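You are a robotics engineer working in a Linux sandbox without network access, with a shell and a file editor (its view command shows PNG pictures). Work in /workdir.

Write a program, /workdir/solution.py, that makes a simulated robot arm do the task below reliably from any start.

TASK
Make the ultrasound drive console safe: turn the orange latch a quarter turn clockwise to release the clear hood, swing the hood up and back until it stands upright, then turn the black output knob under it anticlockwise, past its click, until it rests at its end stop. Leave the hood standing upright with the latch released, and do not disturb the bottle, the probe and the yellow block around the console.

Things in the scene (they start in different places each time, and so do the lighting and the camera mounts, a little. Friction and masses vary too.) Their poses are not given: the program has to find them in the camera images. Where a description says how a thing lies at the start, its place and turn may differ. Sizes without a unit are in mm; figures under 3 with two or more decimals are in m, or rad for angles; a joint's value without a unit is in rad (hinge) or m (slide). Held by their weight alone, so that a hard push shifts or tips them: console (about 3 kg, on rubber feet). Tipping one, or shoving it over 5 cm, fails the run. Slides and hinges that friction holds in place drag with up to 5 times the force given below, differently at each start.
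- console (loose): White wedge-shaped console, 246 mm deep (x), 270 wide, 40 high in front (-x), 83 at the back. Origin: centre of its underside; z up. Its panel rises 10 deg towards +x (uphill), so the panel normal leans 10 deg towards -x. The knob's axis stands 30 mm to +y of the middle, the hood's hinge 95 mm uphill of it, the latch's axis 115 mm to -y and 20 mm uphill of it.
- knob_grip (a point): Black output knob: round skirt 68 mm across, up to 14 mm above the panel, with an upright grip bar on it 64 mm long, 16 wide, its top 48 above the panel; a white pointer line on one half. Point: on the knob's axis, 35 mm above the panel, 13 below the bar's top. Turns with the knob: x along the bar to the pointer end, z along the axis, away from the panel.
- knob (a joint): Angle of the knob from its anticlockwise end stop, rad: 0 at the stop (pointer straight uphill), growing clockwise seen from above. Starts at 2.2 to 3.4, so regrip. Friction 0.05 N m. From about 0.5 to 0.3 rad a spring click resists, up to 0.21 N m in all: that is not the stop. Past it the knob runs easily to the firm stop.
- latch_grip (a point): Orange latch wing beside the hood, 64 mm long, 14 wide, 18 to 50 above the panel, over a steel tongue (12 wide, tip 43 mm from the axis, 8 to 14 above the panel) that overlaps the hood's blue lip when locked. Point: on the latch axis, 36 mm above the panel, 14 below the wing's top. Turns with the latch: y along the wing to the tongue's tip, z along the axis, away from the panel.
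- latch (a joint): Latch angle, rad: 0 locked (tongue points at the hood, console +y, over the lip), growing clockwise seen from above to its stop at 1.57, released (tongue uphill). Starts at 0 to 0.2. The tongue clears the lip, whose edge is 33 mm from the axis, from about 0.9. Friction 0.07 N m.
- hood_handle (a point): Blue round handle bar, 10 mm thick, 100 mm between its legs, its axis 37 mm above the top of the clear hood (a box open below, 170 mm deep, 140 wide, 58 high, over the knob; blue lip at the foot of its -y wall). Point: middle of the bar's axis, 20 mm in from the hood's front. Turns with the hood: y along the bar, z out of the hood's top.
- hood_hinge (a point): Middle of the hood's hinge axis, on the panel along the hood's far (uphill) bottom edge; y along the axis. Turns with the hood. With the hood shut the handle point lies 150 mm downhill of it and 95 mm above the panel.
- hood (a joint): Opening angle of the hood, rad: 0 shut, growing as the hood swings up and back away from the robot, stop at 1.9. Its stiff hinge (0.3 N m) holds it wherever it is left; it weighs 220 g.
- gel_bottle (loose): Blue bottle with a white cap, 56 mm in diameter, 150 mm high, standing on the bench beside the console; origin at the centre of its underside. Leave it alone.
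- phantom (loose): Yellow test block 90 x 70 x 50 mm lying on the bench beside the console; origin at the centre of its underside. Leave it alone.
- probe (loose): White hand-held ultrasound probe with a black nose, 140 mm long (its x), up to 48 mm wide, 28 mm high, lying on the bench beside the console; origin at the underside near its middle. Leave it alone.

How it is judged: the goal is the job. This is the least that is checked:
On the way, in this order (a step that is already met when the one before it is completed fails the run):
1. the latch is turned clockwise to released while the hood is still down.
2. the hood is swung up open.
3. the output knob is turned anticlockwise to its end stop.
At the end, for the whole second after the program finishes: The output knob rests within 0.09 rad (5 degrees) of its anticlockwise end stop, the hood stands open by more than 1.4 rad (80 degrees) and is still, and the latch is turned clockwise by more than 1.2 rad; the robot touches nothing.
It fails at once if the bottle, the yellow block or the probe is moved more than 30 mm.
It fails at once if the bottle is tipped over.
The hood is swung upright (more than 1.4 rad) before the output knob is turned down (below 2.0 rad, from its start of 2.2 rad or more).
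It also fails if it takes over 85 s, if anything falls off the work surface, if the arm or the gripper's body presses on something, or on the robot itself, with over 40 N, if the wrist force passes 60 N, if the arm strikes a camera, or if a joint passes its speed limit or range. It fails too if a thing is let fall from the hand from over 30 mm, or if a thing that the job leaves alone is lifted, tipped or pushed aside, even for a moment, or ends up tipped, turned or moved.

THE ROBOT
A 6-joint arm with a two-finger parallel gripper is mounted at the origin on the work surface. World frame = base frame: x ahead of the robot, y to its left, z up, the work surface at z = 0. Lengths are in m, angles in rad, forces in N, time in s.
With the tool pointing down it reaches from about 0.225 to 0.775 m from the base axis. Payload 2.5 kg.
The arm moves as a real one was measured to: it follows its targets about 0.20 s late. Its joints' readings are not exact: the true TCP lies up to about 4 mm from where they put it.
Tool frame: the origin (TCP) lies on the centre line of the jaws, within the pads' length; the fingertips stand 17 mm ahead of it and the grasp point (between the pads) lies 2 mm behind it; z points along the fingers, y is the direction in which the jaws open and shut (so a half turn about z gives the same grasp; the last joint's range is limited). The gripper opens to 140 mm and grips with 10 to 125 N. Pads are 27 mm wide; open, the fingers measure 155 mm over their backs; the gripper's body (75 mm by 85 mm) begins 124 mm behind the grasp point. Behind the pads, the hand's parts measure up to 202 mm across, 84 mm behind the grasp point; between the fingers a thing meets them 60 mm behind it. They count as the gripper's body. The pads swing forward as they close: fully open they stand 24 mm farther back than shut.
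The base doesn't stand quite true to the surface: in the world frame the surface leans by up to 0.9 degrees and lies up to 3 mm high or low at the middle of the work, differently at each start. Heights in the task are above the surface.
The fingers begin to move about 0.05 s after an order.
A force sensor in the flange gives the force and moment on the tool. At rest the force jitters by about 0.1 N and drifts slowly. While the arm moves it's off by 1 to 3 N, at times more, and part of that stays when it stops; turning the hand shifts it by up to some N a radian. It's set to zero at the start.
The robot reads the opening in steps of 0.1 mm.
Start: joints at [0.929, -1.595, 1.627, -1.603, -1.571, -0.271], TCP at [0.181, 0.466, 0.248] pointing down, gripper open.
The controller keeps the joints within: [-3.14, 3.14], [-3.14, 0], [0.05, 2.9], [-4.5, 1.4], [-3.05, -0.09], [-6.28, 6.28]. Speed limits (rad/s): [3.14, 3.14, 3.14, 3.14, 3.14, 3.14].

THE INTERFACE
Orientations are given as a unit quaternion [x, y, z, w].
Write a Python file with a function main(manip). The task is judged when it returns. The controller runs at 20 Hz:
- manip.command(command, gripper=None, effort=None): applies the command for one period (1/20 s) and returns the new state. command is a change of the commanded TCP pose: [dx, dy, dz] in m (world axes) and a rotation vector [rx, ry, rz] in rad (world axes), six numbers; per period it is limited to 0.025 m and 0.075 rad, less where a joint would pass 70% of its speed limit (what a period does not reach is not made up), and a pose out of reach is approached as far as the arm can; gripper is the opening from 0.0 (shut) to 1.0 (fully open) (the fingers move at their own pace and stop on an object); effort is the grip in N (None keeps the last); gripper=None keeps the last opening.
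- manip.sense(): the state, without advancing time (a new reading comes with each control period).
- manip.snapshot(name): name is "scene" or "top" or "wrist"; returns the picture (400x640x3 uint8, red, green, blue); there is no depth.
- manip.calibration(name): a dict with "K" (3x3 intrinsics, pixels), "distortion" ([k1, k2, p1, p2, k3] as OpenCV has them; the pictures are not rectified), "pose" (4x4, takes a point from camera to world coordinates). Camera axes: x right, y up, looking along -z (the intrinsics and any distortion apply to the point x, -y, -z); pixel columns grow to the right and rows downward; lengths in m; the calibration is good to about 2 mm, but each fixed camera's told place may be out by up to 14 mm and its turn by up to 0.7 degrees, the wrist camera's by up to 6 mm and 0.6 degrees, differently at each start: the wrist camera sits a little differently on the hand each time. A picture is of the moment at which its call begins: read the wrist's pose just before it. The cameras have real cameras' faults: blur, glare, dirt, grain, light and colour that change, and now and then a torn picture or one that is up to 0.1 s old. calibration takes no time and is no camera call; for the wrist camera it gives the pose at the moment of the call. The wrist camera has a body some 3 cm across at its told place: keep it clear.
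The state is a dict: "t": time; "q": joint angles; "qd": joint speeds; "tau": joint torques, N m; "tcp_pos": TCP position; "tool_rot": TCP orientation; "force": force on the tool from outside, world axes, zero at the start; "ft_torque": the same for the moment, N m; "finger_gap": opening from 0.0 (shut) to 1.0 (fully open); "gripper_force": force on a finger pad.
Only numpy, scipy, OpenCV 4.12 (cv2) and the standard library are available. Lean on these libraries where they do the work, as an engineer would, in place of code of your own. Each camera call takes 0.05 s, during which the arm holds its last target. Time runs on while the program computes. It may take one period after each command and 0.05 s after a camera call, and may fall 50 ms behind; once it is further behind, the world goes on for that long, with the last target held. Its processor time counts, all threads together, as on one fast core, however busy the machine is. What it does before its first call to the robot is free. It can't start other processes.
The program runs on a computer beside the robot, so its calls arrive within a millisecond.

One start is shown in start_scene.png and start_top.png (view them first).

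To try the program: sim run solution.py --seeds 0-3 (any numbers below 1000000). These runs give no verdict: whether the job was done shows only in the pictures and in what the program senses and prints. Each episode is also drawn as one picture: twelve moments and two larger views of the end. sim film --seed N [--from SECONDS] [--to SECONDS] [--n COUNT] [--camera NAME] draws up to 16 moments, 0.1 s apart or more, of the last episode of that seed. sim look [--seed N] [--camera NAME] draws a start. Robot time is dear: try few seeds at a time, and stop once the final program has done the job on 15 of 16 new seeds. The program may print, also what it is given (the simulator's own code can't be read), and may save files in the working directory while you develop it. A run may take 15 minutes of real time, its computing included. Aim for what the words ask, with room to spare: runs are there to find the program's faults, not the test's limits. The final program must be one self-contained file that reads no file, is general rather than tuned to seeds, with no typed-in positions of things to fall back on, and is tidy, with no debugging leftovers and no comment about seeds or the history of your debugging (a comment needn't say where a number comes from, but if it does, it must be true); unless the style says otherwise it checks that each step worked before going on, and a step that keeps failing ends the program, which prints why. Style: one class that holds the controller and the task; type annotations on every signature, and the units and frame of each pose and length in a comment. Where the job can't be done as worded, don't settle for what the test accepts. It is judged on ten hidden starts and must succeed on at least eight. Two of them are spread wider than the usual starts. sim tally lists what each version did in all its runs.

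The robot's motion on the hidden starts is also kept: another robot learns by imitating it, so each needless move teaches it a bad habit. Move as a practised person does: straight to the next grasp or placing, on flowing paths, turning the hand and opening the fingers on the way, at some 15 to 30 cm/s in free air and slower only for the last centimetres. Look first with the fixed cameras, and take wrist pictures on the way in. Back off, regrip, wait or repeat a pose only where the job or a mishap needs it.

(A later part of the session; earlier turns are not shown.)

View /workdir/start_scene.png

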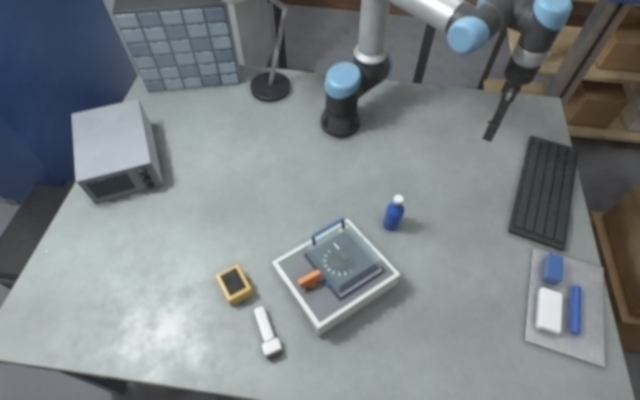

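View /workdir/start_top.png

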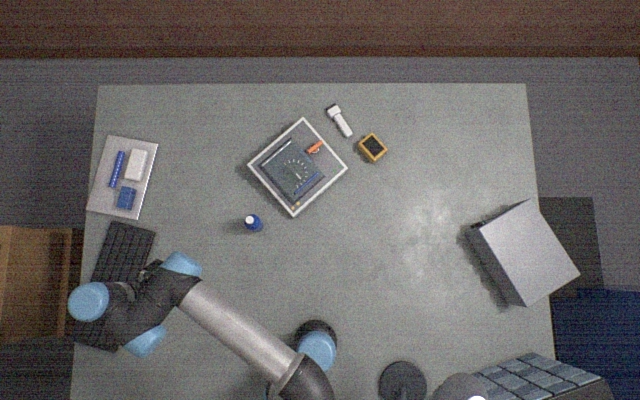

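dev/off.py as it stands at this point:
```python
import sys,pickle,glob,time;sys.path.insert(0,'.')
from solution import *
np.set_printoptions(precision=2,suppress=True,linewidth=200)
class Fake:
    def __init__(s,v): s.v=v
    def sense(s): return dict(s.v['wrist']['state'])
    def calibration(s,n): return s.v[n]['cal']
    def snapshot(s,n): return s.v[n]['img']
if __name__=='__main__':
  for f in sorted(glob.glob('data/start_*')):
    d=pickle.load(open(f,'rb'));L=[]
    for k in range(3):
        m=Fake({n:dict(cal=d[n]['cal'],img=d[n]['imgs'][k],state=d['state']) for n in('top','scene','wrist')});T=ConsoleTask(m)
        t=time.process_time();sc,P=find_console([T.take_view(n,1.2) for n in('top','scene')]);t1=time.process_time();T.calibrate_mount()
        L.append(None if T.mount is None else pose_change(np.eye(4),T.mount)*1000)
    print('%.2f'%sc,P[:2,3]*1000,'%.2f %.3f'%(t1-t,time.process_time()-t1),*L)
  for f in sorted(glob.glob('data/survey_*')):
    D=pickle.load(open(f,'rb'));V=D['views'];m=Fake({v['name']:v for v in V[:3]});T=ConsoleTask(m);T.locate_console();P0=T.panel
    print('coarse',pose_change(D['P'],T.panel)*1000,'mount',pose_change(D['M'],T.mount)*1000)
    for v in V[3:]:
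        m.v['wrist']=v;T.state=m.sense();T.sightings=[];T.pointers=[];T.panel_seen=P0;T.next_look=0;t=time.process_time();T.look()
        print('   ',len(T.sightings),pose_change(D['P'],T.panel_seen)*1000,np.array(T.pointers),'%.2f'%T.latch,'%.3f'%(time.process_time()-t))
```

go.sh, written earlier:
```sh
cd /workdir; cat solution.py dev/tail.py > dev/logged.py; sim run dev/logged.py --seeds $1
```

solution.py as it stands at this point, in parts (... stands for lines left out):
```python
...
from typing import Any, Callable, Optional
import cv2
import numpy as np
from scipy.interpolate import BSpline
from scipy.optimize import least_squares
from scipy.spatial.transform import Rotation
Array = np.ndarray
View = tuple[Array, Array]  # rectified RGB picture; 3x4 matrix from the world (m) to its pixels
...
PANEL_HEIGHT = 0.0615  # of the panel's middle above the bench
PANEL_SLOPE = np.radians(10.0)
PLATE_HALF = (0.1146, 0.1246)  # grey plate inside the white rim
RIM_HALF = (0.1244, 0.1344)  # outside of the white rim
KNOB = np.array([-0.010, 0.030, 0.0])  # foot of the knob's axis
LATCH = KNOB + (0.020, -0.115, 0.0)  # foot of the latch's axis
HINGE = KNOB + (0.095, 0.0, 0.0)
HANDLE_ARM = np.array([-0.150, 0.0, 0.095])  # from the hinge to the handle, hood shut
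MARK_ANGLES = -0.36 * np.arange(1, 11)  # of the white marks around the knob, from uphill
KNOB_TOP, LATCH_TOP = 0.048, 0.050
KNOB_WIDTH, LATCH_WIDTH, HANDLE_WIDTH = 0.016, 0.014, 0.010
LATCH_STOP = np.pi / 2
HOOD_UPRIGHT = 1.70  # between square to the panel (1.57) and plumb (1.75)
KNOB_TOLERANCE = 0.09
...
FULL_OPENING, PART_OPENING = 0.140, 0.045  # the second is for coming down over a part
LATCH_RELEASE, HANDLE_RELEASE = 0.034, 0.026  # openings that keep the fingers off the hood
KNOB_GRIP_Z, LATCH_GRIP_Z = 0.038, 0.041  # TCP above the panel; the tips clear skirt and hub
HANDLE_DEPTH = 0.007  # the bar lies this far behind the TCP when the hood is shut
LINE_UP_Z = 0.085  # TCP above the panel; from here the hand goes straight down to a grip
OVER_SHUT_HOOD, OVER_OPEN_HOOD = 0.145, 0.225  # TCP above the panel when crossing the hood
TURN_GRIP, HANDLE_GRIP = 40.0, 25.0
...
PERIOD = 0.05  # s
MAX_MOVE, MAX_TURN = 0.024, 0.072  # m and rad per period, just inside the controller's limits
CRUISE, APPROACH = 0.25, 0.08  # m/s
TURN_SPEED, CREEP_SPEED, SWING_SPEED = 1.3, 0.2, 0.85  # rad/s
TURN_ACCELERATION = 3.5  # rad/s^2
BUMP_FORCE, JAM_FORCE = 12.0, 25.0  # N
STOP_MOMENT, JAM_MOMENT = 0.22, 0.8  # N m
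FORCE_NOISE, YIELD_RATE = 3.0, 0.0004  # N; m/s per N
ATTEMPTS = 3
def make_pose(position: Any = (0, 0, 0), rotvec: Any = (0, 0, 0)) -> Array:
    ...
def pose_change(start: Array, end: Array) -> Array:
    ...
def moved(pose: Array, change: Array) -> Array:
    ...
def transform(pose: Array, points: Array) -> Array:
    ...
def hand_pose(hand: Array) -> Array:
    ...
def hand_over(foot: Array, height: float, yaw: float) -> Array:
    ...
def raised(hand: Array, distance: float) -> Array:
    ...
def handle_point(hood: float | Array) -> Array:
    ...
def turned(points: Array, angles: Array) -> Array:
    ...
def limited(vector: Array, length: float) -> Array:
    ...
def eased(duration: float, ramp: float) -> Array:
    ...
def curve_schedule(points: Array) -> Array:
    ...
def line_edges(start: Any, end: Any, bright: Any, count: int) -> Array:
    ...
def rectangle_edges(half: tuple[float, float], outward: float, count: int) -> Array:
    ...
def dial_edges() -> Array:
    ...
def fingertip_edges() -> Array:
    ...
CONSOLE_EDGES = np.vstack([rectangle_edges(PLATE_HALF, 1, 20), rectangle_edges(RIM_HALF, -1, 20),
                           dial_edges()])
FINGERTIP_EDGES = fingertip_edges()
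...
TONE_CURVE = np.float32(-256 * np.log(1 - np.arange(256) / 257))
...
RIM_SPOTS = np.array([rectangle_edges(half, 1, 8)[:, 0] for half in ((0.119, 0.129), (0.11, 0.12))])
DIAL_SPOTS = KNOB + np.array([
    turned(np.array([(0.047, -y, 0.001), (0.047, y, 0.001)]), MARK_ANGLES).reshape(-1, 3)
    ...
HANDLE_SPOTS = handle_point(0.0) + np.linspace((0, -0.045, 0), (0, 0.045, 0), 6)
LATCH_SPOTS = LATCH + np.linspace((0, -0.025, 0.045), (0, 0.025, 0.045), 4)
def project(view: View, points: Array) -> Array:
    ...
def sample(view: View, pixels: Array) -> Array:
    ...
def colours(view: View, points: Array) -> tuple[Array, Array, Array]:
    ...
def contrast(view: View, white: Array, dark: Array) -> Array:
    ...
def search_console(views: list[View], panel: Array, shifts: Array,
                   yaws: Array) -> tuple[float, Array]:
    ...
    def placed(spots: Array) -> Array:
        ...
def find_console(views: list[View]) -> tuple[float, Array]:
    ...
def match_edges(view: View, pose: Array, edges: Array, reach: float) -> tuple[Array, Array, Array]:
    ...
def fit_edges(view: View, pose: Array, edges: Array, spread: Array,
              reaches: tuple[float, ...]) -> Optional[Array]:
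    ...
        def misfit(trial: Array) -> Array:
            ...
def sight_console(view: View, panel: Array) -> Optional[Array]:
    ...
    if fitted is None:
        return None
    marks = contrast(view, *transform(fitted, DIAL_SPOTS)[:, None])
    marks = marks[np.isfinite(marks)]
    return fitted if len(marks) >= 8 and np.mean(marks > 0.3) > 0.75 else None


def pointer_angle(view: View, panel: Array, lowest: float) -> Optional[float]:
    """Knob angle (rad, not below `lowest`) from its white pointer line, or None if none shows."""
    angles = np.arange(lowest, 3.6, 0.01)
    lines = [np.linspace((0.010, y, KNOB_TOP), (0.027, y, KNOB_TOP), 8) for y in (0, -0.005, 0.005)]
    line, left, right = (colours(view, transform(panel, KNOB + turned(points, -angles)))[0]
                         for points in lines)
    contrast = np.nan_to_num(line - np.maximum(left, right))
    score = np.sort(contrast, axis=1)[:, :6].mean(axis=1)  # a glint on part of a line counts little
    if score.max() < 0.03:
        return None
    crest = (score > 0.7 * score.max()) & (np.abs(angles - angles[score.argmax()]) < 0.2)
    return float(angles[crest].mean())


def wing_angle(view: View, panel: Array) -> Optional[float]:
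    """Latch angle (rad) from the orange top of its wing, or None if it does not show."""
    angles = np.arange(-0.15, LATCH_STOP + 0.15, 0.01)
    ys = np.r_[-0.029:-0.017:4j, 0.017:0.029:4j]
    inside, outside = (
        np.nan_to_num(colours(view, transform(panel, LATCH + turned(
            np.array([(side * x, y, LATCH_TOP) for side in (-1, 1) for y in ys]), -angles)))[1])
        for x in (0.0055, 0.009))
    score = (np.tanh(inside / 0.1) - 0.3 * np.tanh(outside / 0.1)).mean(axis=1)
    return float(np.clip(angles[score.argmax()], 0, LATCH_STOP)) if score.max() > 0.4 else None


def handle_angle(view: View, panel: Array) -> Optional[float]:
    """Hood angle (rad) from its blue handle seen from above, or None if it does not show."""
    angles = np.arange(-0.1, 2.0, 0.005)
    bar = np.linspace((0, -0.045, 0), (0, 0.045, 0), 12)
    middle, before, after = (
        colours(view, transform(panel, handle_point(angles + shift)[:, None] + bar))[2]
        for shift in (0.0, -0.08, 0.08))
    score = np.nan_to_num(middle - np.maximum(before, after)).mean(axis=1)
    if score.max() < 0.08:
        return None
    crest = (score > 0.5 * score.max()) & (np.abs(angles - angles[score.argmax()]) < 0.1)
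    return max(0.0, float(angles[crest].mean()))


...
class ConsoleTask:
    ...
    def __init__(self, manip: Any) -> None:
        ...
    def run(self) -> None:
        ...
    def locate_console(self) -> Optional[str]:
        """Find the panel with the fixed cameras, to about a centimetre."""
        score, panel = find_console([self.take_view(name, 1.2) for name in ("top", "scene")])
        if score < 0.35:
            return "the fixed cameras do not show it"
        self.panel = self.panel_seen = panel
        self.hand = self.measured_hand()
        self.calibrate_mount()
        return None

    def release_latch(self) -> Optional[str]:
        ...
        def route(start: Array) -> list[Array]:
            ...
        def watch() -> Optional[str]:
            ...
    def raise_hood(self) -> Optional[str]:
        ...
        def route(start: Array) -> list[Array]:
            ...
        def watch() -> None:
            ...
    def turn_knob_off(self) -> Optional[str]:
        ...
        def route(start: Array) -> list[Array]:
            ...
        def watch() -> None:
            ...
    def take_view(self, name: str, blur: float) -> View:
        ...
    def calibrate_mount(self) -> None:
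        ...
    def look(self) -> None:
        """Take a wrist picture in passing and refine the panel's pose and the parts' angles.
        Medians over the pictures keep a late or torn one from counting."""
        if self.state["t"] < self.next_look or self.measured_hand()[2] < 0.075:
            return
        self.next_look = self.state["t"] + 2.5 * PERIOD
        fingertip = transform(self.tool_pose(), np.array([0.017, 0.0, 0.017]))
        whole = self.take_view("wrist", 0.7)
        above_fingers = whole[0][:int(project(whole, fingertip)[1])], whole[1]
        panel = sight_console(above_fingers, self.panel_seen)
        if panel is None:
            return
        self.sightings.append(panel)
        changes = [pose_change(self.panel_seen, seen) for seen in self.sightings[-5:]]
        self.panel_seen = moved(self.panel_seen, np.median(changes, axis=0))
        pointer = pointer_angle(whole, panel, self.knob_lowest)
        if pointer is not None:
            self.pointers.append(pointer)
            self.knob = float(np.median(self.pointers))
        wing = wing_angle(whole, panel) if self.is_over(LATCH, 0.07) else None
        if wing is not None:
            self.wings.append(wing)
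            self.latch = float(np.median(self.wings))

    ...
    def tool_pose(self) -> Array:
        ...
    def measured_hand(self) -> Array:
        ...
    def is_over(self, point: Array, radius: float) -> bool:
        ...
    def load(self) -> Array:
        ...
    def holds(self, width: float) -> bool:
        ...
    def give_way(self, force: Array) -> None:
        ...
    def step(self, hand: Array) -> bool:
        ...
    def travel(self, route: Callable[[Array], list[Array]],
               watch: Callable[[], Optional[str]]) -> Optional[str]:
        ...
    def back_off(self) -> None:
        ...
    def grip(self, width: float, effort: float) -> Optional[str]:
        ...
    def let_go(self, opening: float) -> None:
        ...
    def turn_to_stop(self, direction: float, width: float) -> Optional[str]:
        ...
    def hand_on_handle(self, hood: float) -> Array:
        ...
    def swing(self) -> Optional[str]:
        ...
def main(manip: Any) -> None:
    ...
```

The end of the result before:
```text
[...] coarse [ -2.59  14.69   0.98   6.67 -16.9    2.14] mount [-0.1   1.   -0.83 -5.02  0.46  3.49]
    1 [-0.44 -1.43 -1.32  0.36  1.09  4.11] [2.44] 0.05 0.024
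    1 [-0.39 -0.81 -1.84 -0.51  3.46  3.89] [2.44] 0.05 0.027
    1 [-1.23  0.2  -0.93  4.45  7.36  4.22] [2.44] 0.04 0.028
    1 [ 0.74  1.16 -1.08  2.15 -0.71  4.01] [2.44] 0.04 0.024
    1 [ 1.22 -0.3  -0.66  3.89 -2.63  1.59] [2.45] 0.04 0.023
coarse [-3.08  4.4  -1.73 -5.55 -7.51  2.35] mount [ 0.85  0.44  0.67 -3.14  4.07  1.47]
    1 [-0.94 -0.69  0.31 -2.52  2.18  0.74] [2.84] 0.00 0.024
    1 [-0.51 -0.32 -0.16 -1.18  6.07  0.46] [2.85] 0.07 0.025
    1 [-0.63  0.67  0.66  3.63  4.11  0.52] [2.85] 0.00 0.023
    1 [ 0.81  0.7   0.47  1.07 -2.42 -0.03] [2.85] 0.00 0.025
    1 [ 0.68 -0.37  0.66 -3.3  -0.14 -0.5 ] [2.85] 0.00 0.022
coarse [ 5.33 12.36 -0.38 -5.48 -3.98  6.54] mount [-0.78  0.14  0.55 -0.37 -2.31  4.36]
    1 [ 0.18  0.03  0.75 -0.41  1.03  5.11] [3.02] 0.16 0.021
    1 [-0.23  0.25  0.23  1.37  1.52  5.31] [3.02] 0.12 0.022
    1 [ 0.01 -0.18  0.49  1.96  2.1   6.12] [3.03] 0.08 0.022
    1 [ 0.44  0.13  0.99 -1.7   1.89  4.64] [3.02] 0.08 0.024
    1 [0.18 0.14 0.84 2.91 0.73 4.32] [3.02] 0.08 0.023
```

```bash
cd /workdir; python3 - <<'E'
s=open('/workdir/solution.py').read()
def rep(a,b,n=1):
    global s
    assert s.count(a)==n,a
    s=s.replace(a,b)
rep('''def pointer_angle(''','''def crest(angles: Array, score: Array, share: float) -> float:
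    """Middle (rad) of the highest peak, taken where the score is above this share of its top."""
    on_top = (score > share * score.max()) & (np.abs(angles - angles[score.argmax()]) < 0.2)
    return float(angles[on_top].mean())


def pointer_angle(''')
rep('''    contrast = np.nan_to_num(line - np.maximum(left, right))
    score = np.sort(contrast, axis=1)[:, :6].mean(axis=1)  # a glint on part of a line counts little
    if score.max() < 0.03:
        return None
    crest = (score > 0.7 * score.max()) & (np.abs(angles - angles[score.argmax()]) < 0.2)
    return float(angles[crest].mean())
''','''    ridge = np.nan_to_num(line - np.maximum(left, right))
    score = np.sort(ridge, axis=1)[:, :6].mean(axis=1)  # a glint on part of a line counts little
    return crest(angles, score, 0.7) if score.max() > 0.03 else None
''')
rep('''    if score.max() < 0.08:
        return None
    crest = (score > 0.5 * score.max()) & (np.abs(angles - angles[score.argmax()]) < 0.1)
    return max(0.0, float(angles[crest].mean()))
''','''    return max(0.0, crest(angles, score, 0.5)) if score.max() > 0.08 else None
''')
rep("np.arange(-0.15, LATCH_STOP + 0.15, 0.01)","np.arange(-0.25, LATCH_STOP + 0.25, 0.01)")
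rep("return float(np.clip(angles[score.argmax()], 0, LATCH_STOP)) if score.max() > 0.4 else None","return crest(angles, score, 0.8) if score.max() > 0.4 else None")
rep("self.latch = float(np.median(self.wings))","self.latch = float(np.clip(np.median(self.wings), 0, LATCH_STOP))")
rep("if score < 0.35:","if score < 0.5:")
open('/workdir/solution.py','w').write(s)
f=open('dev/fault.py').read();open('dev/fault.py','w').write(s+f[f.rindex('\ndef main'):])
E
export OMP_NUM_THREADS=1 OPENBLAS_NUM_THREADS=1; awk 'length>100{print FILENAME": "FNR": "length}' solution.py; rm /tmp/b_*; for d in "plain" "burn2" "noisy" "blur"; do python3 dev/bench.py solution $d > "/tmp/b_$d" & done; wait; cat /tmp/b_* | grep -v overexp;  python3 dev/off.py | tail -24 | awk '{print $(NF-1)}' | xargs; mv data/run_* data/old/; mv data/old/*53_-1.pkl data/; bash dev/go.sh 5007; python3 dev/show.py data/run_$(ls data | grep run_ | sort | tail -1 | cut -c5-) | grep -v let_go; sim run dev/fault.py --seeds 5004
```

```text
blur coarse [12.08 12.63 16.49] mount [0.78 0.79 1.08]
   approach 0 seen [5 5 4 5 5 5 5 4 5 5 4] err [1.11 1.14 1.2 ] knob [0.01 0.03 0.04] latch [0.1  0.13]
   approach 2 seen [7 6 6 6 6 6 6 6 6 6 6] err [1.1  1.36 1.39] knob [0.01 0.03 0.03] latch [0. 0.]
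   approach 3 seen [2 2 2 3 2 2 2 2 2 3 2] err [1.15 1.48 1.59] knob [0.05 0.05 0.05] latch [0. 0.]
burn2 coarse [13.09 13.57 17.07] mount [0.48 0.49 0.67]
   approach 0 seen [5 5 4 5 5 5 5 4 5 5 4] err [0.59 0.63 0.71] knob [0.02 0.02 0.04] latch [0.03 0.07]
   approach 2 seen [7 6 6 6 6 6 6 6 6 6 6] err [0.81 0.84 3.11] knob [0.01 0.02 0.03] latch [0. 0.]
   approach 3 seen [2 2 2 3 2 2 2 2 2 3 2] err [0.64 0.81 1.1 ] knob [0.01 0.01 0.01] latch [0. 0.]
noisy coarse [12.69 14.04 17.24] mount [0.35 0.36 0.64]
   approach 0 seen [5 5 4 5 5 5 5 4 5 5 4] err [0.77 0.82 0.85] knob [0.01 0.01 0.02] latch [0.01 0.02]
   approach 2 seen [6 6 6 6 6 6 6 6 6 6 6] err [1.03 1.08 1.1 ] knob [0.01 0.01 0.02] latch [0. 0.]
   approach 3 seen [2 2 2 3 2 2 2 2 2 3 2] err [0.88 0.9  0.97] knob [0.01 0.01 0.01] latch [0. 0.]
plain coarse [12.5  13.91 17.19] mount [0.38 0.43 0.55]
   approach 0 seen [5 5 4 5 5 5 5 4 5 5 4] err [0.41 0.79 0.8 ] knob [0.01 0.01 0.02] latch [0.02 0.03]
   approach 2 seen [7 6 6 6 6 6 6 6 6 6 6] err [0.69 0.96 1.03] knob [0.01 0.01 0.02] latch [0. 0.]
   approach 3 seen [2 2 2 3 2 2 2 2 2 3 2] err [0.63 0.67 0.72] knob [0.01 0.01 0.01] latch [0. 0.]
2.56 0.14 0.13 0.14 0.14 0.14 0.46 0.06 0.05 0.05 0.05 0.05 4.07 0.01 0.07 0.01 0.01 0.01 -2.31 0.12 0.10 0.07 0.07 0.07
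seed 5007: ran (19.25 s)
  peaks (forces smoothed over 0.04 s; joint_speed as a share of its limit): {'wrist_N': 15.48, 'joint_speed': 0.41}
  printed:
    Console safe: latch 1.57 rad, hood 1.68 rad, knob -0.02 rad.
    /workdir/data/run_1799218527_53_-1.pkl
seed 5007 drawn, picture: /workdir/pics/film_41_5007.png
1 run
data/run_1799218527_53_-1.pkl mount ok
 locate_conso  0.00- 0.10 L0.10 H0.00 K2.80 [-0.0  0.0 -0.0  0.0]  
 travel        0.10- 3.80 L0.04 H0.00 K2.41 [ 6.0 -5.7 -1.9  1.5] shots 5 seen 4 ptr 2.43 2.41 2.41 2.41 
 grip          3.80- 4.10 L0.04 H0.00 K2.41 [0.2 0.0 0.0 0.0] F [9.3 1.2 4.5] Mz med 0.01 max 0.24 yaw 1.528 gap 12.2 
 turn_to_stop  4.10- 6.05 L0.04 H0.00 K2.41 [-0.4  0.0  0.8  0.0] F [4.9 1.9 5.8] Mz med 0.31 max 0.56 yaw -0.011 gap 12.2 
 travel        6.20- 8.30 L1.57 H0.00 K2.41 [ 0.0  0.0 -0.0  0.0] shots 0 seen 4 ptr 2.43 2.41 2.41 2.41 
 grip          8.30- 8.60 L1.57 H0.00 K2.41 [0.0 0.0 0.0 0.0] F [4.7 0.4 0.4] Mz med 0.00 max 0.02 yaw -1.570 gap 8.3 
 swing         8.60-11.20 L1.57 H1.68 K2.41 [-0.3 -0.2  1.9  0.0] F [16.0  4.4 11.9] Mz med 0.04 max 0.07 yaw -1.571 gap 8.3 
 travel       11.30-13.65 L1.57 H1.68 K2.43 [ 2.1  0.4 -1.7 -3.1] shots 6 seen 6 ptr 2.43 2.43 2.43 2.43 2.44 2.45 
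 grip         13.65-13.90 L1.57 H1.68 K2.43 [-0.1  0.1  0.3 -0.0] F [ 5.5  6.7 16.7] Mz med 0.01 max 0.07 yaw -2.435 gap 14.6 
 turn_to_stop 13.90-16.55 L1.57 H1.68 K2.43 [ 0.5 -0.7  0.6 -0.0] F [ 5.4  6.3 13.4] Mz med 0.18 max 0.51 yaw 0.012 gap 14.3 
 travel       16.75-17.80 L1.57 H1.68 K-0.02 [-1.3  1.3 -2.0  1.9] shots 4 seen 2 ptr -0.02 -0.02 
seed 5004: ran (29.35 s)
  peaks (forces smoothed over 0.04 s; joint_speed as a share of its limit): {'wrist_N': 12.38, 'joint_speed': 0.43}
  printed:
    3.5 travel the wrist camera does not show the console L0.10 H0.00 K2.80
    4.5 travel None L0.02 H0.00 K2.50
    Trying to release the latch: the wrist camera does not show the console.
    5.8 travel None L0.02 H0.00 K2.49
    8.0 travel None L0.56 H0.00 K2.49
    Trying to release the latch: injected.
    8.9 travel None L0.56 H0.00 K2.49
    13.1 travel None L1.57 H0.00 K2.49
    16.1 travel None L1.57 H0.96 K2.49
    Trying to raise the hood: the handle slipped out of the jaws.
    17.1 travel None L1.57 H1.11 K2.49
    21.0 travel None L1.57 H1.68 K2.50
    23.9 travel None L1.57 H1.68 K1.01
    Trying to turn the knob off: injected.
    25.0 travel None L1.57 H1.68 K1.01
    28.1 travel None L1.57 H1.68 K-0.00
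    Console safe: latch 1.57 rad, hood 1.68 rad, knob -0.00 rad.
    L1.57 H1.68 K-0.00
seed 5004 drawn, picture: /workdir/pics/film_42_5004.png
1 run
```

```bash
cd /workdir; sim run solution.py --seeds 7100-7107 | tee /tmp/r1 | grep -v drawn
```

```text
seed 7100: ran (18.75 s)
  peaks (forces smoothed over 0.04 s; joint_speed as a share of its limit): {'wrist_N': 13.07, 'joint_speed': 0.47}
  printed:
    Console safe: latch 1.57 rad, hood 1.68 rad, knob -0.05 rad.
seed 7101: ran (20.0 s, 0.05 s of it while the program computed)
  peaks (forces smoothed over 0.04 s; joint_speed as a share of its limit): {'wrist_N': 14.92, 'joint_speed': 0.5}
  printed:
    Console safe: latch 1.57 rad, hood 1.68 rad, knob -0.02 rad.
seed 7102: ran (19.5 s, 0.05 s of it while the program computed)
  peaks (forces smoothed over 0.04 s; joint_speed as a share of its limit): {'wrist_N': 12.26, 'joint_speed': 0.45}
  printed:
    Console safe: latch 1.57 rad, hood 1.68 rad, knob -0.00 rad.
seed 7103: ran (19.3 s, 0.05 s of it while the program computed)
  peaks (forces smoothed over 0.04 s; joint_speed as a share of its limit): {'wrist_N': 14.06, 'joint_speed': 0.49}
  printed:
    Console safe: latch 1.57 rad, hood 1.68 rad, knob -0.00 rad.
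seed 7104: ran (19.2 s)
  peaks (forces smoothed over 0.04 s; joint_speed as a share of its limit): {'wrist_N': 13.08, 'joint_speed': 0.49}
  printed:
    Console safe: latch 1.57 rad, hood 1.68 rad, knob -0.00 rad.
seed 7105: ran (18.8 s)
  peaks (forces smoothed over 0.04 s; joint_speed as a share of its limit): {'wrist_N': 17.29, 'joint_speed': 0.5}
  printed:
    Console safe: latch 1.57 rad, hood 1.68 rad, knob -0.04 rad.
seed 7106: ran (19.35 s, 0.05 s of it while the program computed)
  peaks (forces smoothed over 0.04 s; joint_speed as a share of its limit): {'wrist_N': 15.75, 'joint_speed': 0.46}
  printed:
    Console safe: latch 1.57 rad, hood 1.68 rad, knob -0.01 rad.
seed 7107: ran (19.5 s, 0.05 s of it while the program computed)
  peaks (forces smoothed over 0.04 s; joint_speed as a share of its limit): {'wrist_N': 12.47, 'joint_speed': 0.43}
  printed:
    Console safe: latch 1.57 rad, hood 1.68 rad, knob 0.00 rad.
8 run
```

```bash
cd /workdir; sim run solution.py --seeds 7108-7115 | tee /tmp/r2 | grep -v drawn; python3 - <<'E'
import cv2,re,numpy as np
fs=re.findall(r'picture: (\S+)',open('/tmp/r1').read()+open('/tmp/r2').read())
T=[]
for f in fs:
    im=cv2.imread(f);a=cv2.resize(im[60:200,50:250],(300,210),interpolation=cv2.INTER_CUBIC);b=cv2.resize(im[510:650,950:1150],(300,210),interpolation=cv2.INTER_CUBIC)
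    t=np.hstack([np.vstack([a,b]),cv2.resize(im[675:1025,130:470],(408,420))]);cv2.putText(t,f[-8:-4],(4,18),0,.6,(0,255,255),2);T.append(t)
for k in(0,1): cv2.imwrite('pics/final%d.png'%k,np.vstack([np.hstack(T[8*k+i:8*k+i+2]) for i in(0,2,4,6)]))
E
sim tally | tail -8
```

View /workdir/pics/final0.png

View /workdir/pics/final1.png

```text
seed 7108: ran (19.3 s, 0.05 s of it while the program computed)
  peaks (forces smoothed over 0.04 s; joint_speed as a share of its limit): {'wrist_N': 13.35, 'joint_speed': 0.51}
  printed:
    Console safe: latch 1.57 rad, hood 1.68 rad, knob 0.00 rad.
seed 7109: ran (20.0 s)
  peaks (forces smoothed over 0.04 s; joint_speed as a share of its limit): {'wrist_N': 11.83, 'joint_speed': 0.46}
  printed:
    Console safe: latch 1.57 rad, hood 1.68 rad, knob -0.01 rad.
seed 7110: ran (19.55 s, 0.05 s of it while the program computed)
  peaks (forces smoothed over 0.04 s; joint_speed as a share of its limit): {'wrist_N': 12.77, 'joint_speed': 0.47}
  printed:
    Console safe: latch 1.57 rad, hood 1.68 rad, knob -0.00 rad.
seed 7111: ran (19.8 s, 0.05 s of it while the program computed)
  peaks (forces smoothed over 0.04 s; joint_speed as a share of its limit): {'wrist_N': 12.4, 'joint_speed': 0.48}
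  printed:
    Console safe: latch 1.57 rad, hood 1.68 rad, knob 0.00 rad.
seed 7112: ran (19.35 s)
  peaks (forces smoothed over 0.04 s; joint_speed as a share of its limit): {'wrist_N': 13.46, 'joint_speed': 0.41}
  printed:
    Console safe: latch 1.57 rad, hood 1.68 rad, knob -0.00 rad.
seed 7113: ran (18.9 s, 0.05 s of it while the program computed)
  peaks (forces smoothed over 0.04 s; joint_speed as a share of its limit): {'wrist_N': 13.23, 'joint_speed': 0.51}
  printed:
    Console safe: latch 1.57 rad, hood 1.68 rad, knob 0.01 rad.
seed 7114: ran (20.4 s)
  peaks (forces smoothed over 0.04 s; joint_speed as a share of its limit): {'wrist_N': 10.31, 'joint_speed': 0.41}
  printed:
    Console safe: latch 1.57 rad, hood 1.68 rad, knob -0.01 rad.
seed 7115: ran (19.3 s)
  peaks (forces smoothed over 0.04 s; joint_speed as a share of its limit): {'wrist_N': 12.65, 'joint_speed': 0.51}
  printed:
    Console safe: latch 1.57 rad, hood 1.68 rad, knob 0.00 rad.
8 run
version 6, dev/tip.py: 1 runs, on seeds 107; peak wrist force 15 N, highest fall 0 mm, largest shift of a thing to be left alone 0 mm
version 7, dev/fault.py: 1 runs, on seeds 105; peak wrist force 61 N, highest fall 0 mm, largest shift of a thing to be left alone 0 mm
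version 8, dev/fault.py: 1 runs, on seeds 105; peak wrist force 13 N, highest fall 0 mm, largest shift of a thing to be left alone 0 mm
version 9, solution.py: 8 runs, on seeds 5000-5007; peak wrist force 14 N, highest fall 0 mm, largest shift of a thing to be left alone 0 mm
version 10, dev/logged.py: 1 runs, on seeds 5007; peak wrist force 2 N, highest fall 0 mm, largest shift of a thing to be left alone 0 mm
version 11, dev/logged.py: 1 runs, on seeds 5007; peak wrist force 16 N, highest fall 0 mm, largest shift of a thing to be left alone 0 mm
version 12, dev/fault.py: 1 runs, on seeds 5004; peak wrist force 12 N, highest fall 0 mm, largest shift of a thing to be left alone 0 mm
version 13, solution.py as it stands: 16 runs, on seeds 7100-7115; peak wrist force 17 N, highest fall 0 mm, largest shift of a thing to be left alone 0 mm
```

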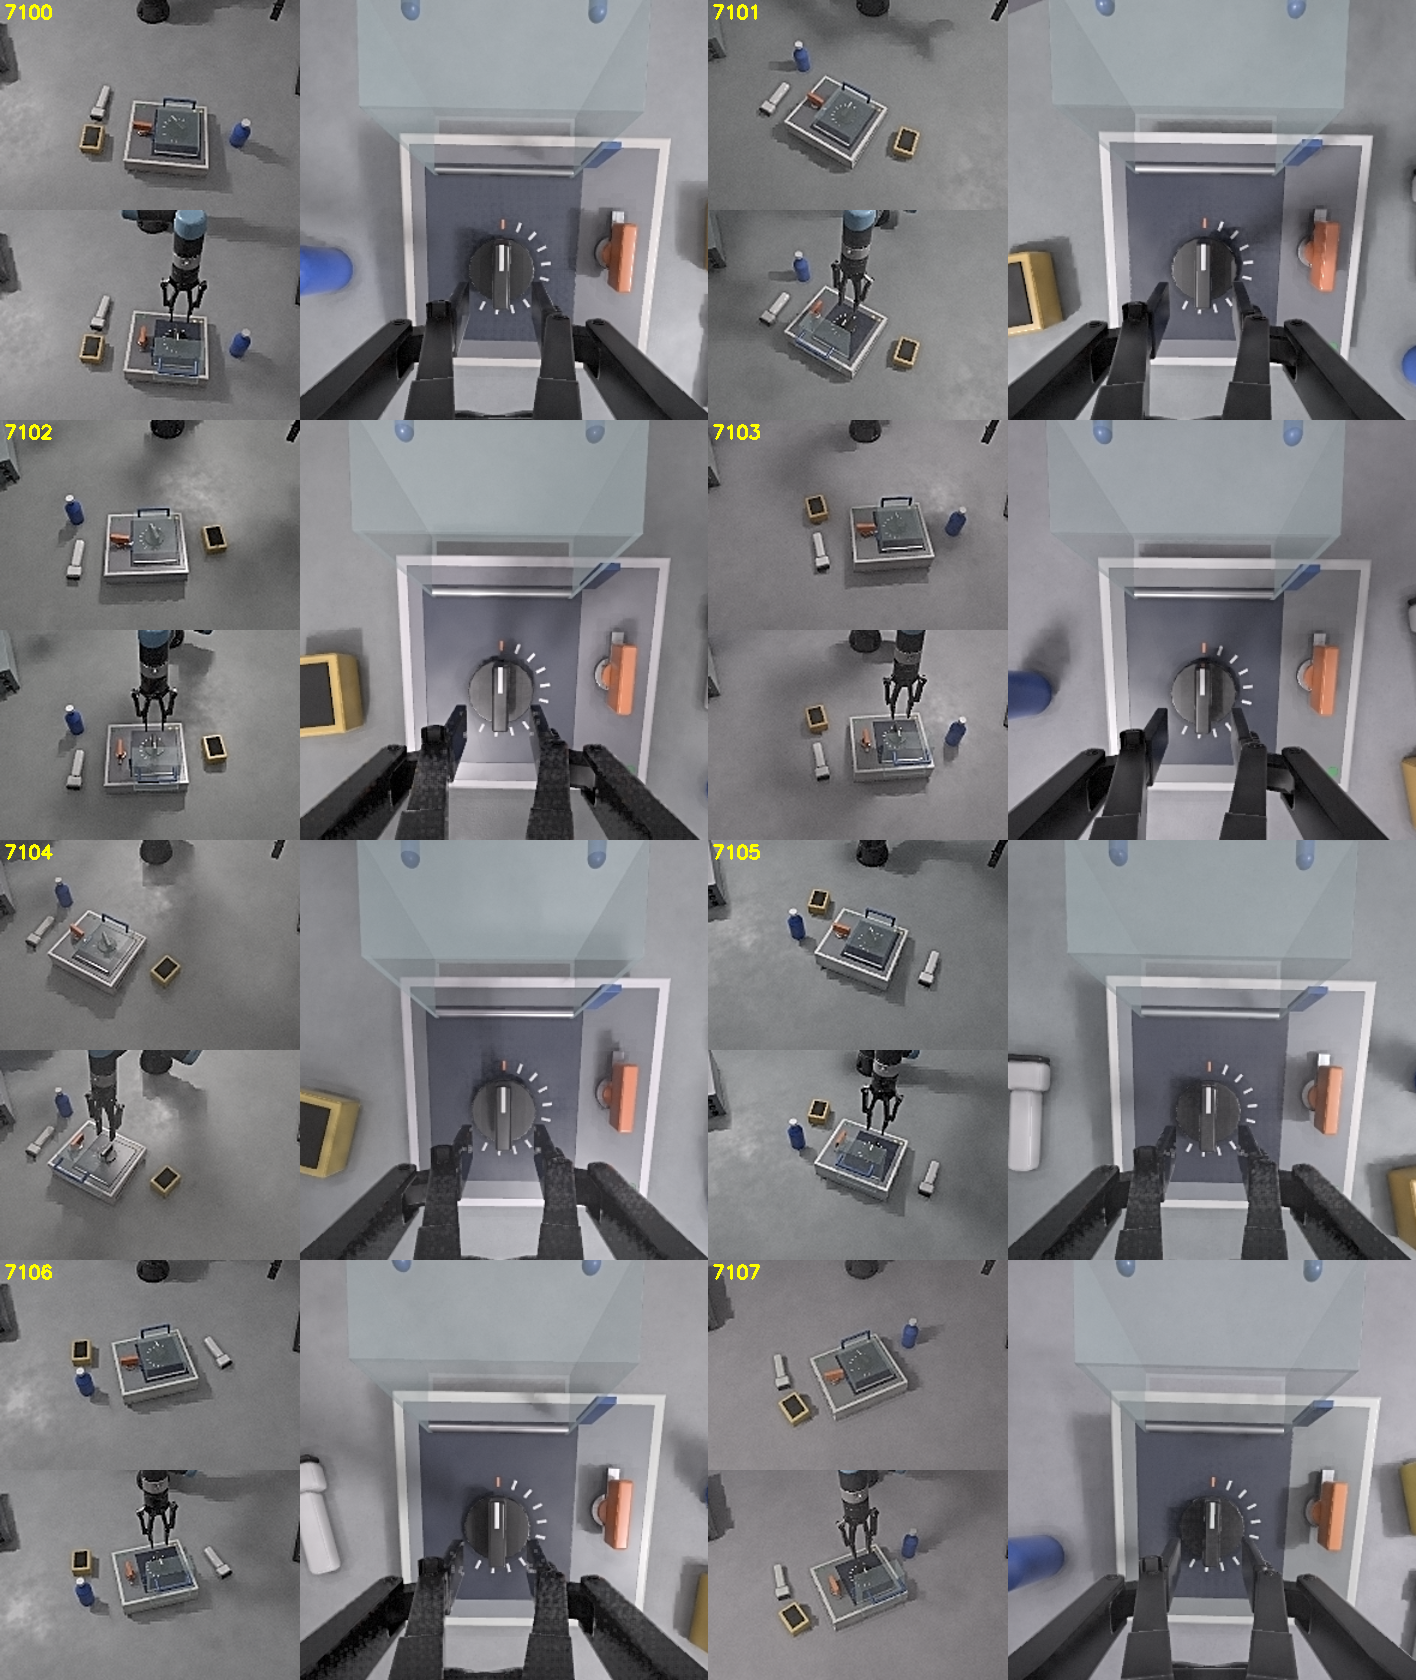

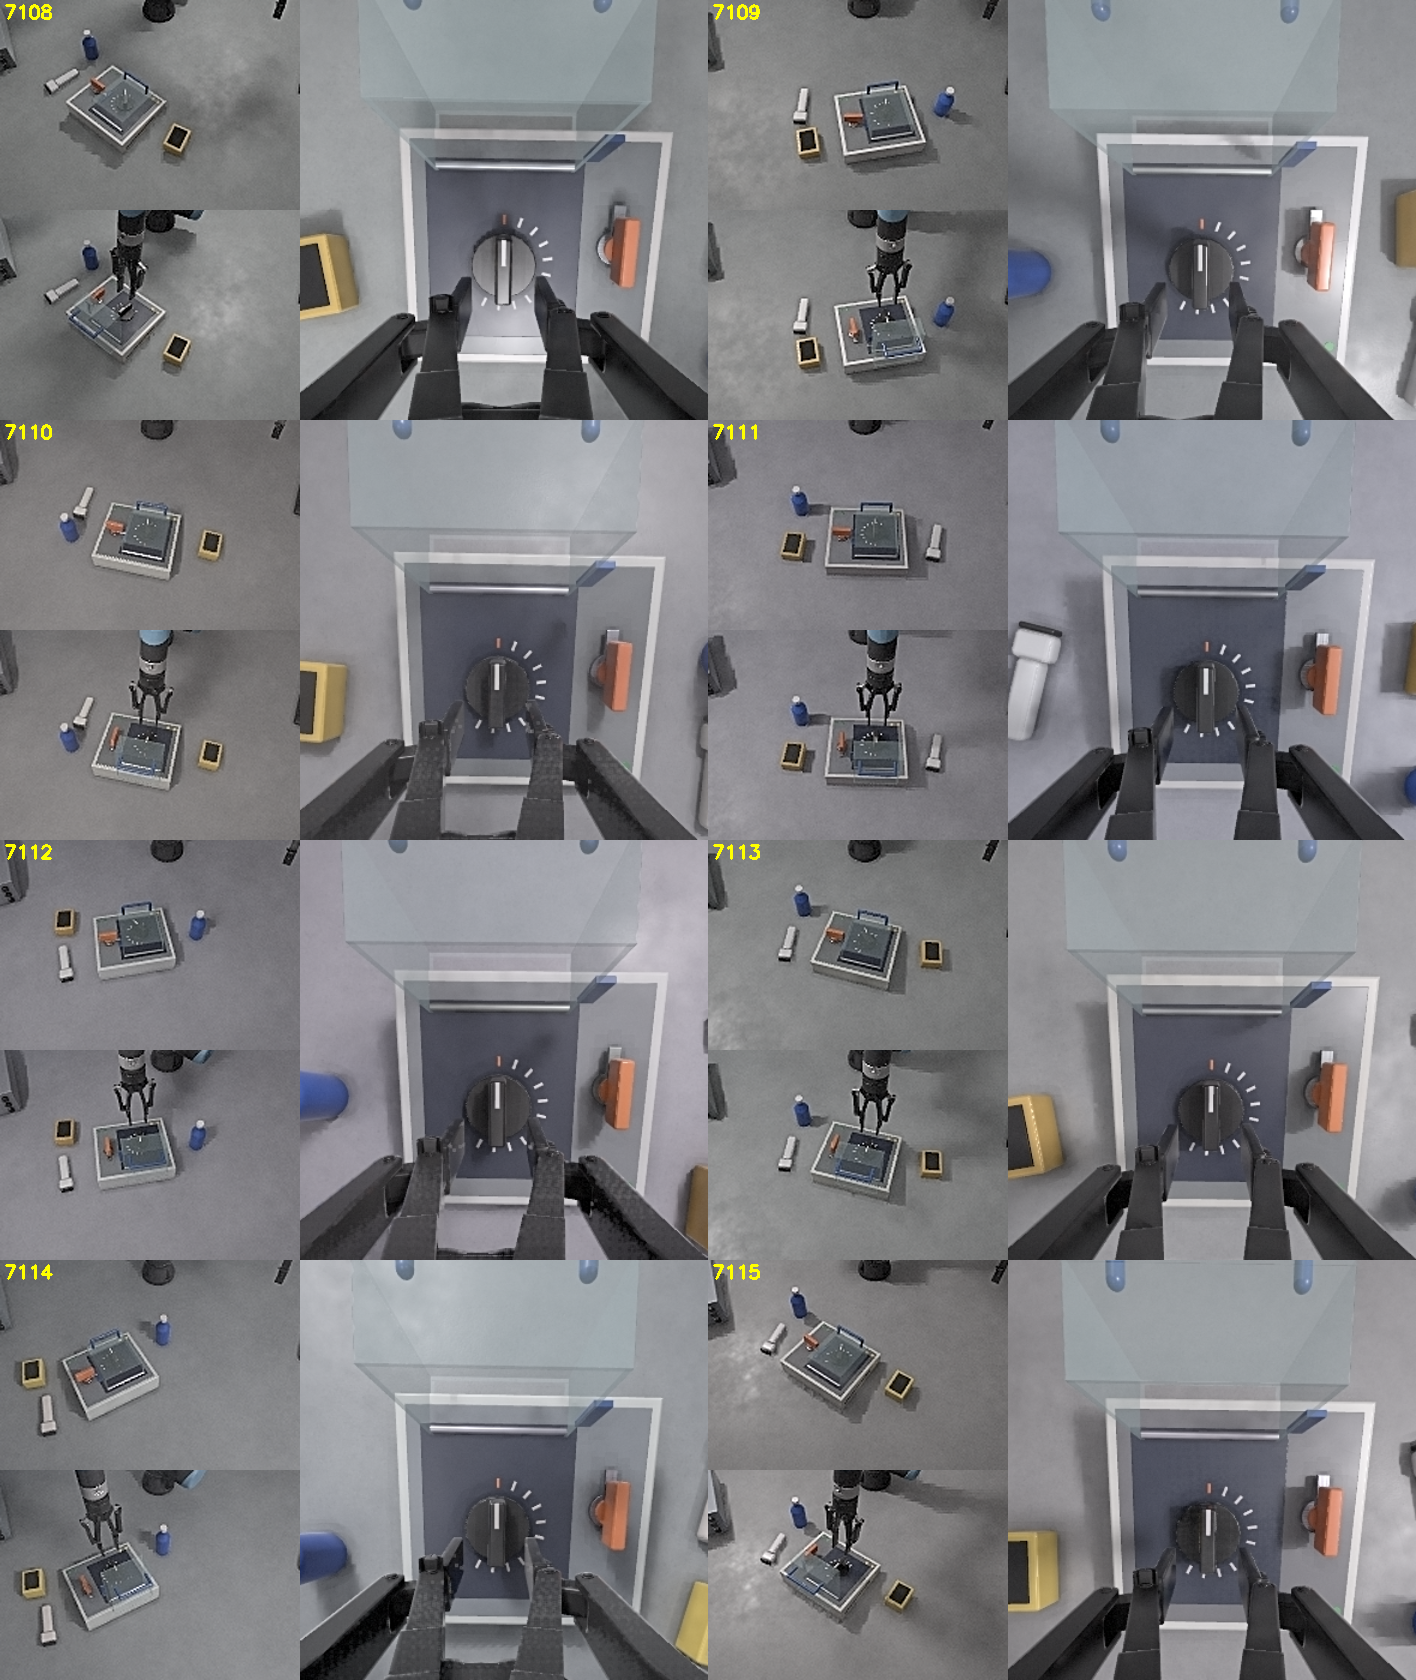

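```bash
cd /workdir; python3 - <<'E'
import ast,re
s=open('solution.py').read();t=ast.parse(s)
for n in ast.walk(t):
    if isinstance(n,ast.FunctionDef):
        if n.returns is None or any(a.annotation is None and a.arg!='self' for a in n.args.args): print('unannotated',n.name)
        if n.name not in('main','__init__') and len(re.findall(r'\b'+n.name+r'\b',s))<2: print('unused',n.name)
print([c for c in set(re.findall(r'\b[A-Z][A-Z_]{3,}\b',s)) if len(re.findall(r'\b'+c+r'\b',s))<2], sum(isinstance(n,ast.ClassDef) for n in ast.walk(t)),'class', re.findall(r'seed|open\(|pickle',s))
E
sed -n 1,60p solution.py
```

```text
['INTER_LINEAR'] 1 class []
"""Make the ultrasound drive console safe: release the latch, raise the hood, turn the knob off.

Units: lengths in m, angles in rad, forces in N, moments in N m, times in s.
Frames:
  world  the robot's base, z up.
  panel  origin in the middle of the console's sloping top; x uphill, z along its normal.
  tool   origin at the TCP; z along the fingers, y across the jaws, wrist camera on the +x side.
A "pose" is a 4x4 matrix that takes points from a frame to the world. A "hand" is the tool's
place in the panel frame, [x, y, z, roll, pitch, yaw]; with zero angles it points into the panel.
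An "edge" is three vectors: a point on it, its direction, and the direction of its brighter side.
"""
from typing import Any, Callable, Optional

import cv2
import numpy as np
from scipy.interpolate import BSpline
from scipy.optimize import least_squares
from scipy.spatial.transform import Rotation

Array = np.ndarray
View = tuple[Array, Array]  # rectified RGB picture; 3x4 matrix from the world (m) to its pixels

# The console (m, rad; points in the panel frame).
PANEL_HEIGHT = 0.0615  # of the panel's middle above the bench
PANEL_SLOPE = np.radians(10.0)
PLATE_HALF = (0.1146, 0.1246)  # grey plate inside the white rim
RIM_HALF = (0.1244, 0.1344)  # outside of the white rim
KNOB = np.array([-0.010, 0.030, 0.0])  # foot of the knob's axis
LATCH = KNOB + (0.020, -0.115, 0.0)  # foot of the latch's axis
HINGE = KNOB + (0.095, 0.0, 0.0)
HANDLE_ARM = np.array([-0.150, 0.0, 0.095])  # from the hinge to the handle, hood shut
MARK_ANGLES = -0.36 * np.arange(1, 11)  # of the white marks around the knob, from uphill
KNOB_TOP, LATCH_TOP = 0.048, 0.050
KNOB_WIDTH, LATCH_WIDTH, HANDLE_WIDTH = 0.016, 0.014, 0.010
LATCH_STOP = np.pi / 2
HOOD_UPRIGHT = 1.70  # between square to the panel (1.57) and plumb (1.75)
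KNOB_TOLERANCE = 0.09

# The hand (m, N).
FULL_OPENING, PART_OPENING = 0.140, 0.045  # the second is for coming down over a part
LATCH_RELEASE, HANDLE_RELEASE = 0.034, 0.026  # openings that keep the fingers off the hood
KNOB_GRIP_Z, LATCH_GRIP_Z = 0.038, 0.041  # TCP above the panel; the tips clear skirt and hub
HANDLE_DEPTH = 0.007  # the bar lies this far behind the TCP when the hood is shut
LINE_UP_Z = 0.085  # TCP above the panel; from here the hand goes straight down to a grip
OVER_SHUT_HOOD, OVER_OPEN_HOOD = 0.145, 0.225  # TCP above the panel when crossing the hood
TURN_GRIP, HANDLE_GRIP = 40.0, 25.0

# Motion and touch.
PERIOD = 0.05  # s
MAX_MOVE, MAX_TURN = 0.024, 0.072  # m and rad per period, just inside the controller's limits
CRUISE, APPROACH = 0.25, 0.08  # m/s
TURN_SPEED, CREEP_SPEED, SWING_SPEED = 1.3, 0.2, 0.85  # rad/s
TURN_ACCELERATION = 3.5  # rad/s^2
BUMP_FORCE, JAM_FORCE = 12.0, 25.0  # N
STOP_MOMENT, JAM_MOMENT = 0.22, 0.8  # N m
FORCE_NOISE, YIELD_RATE = 3.0, 0.0004  # N; m/s per N
ATTEMPTS = 3


# ---------------------------------------------------------------- geometry
```

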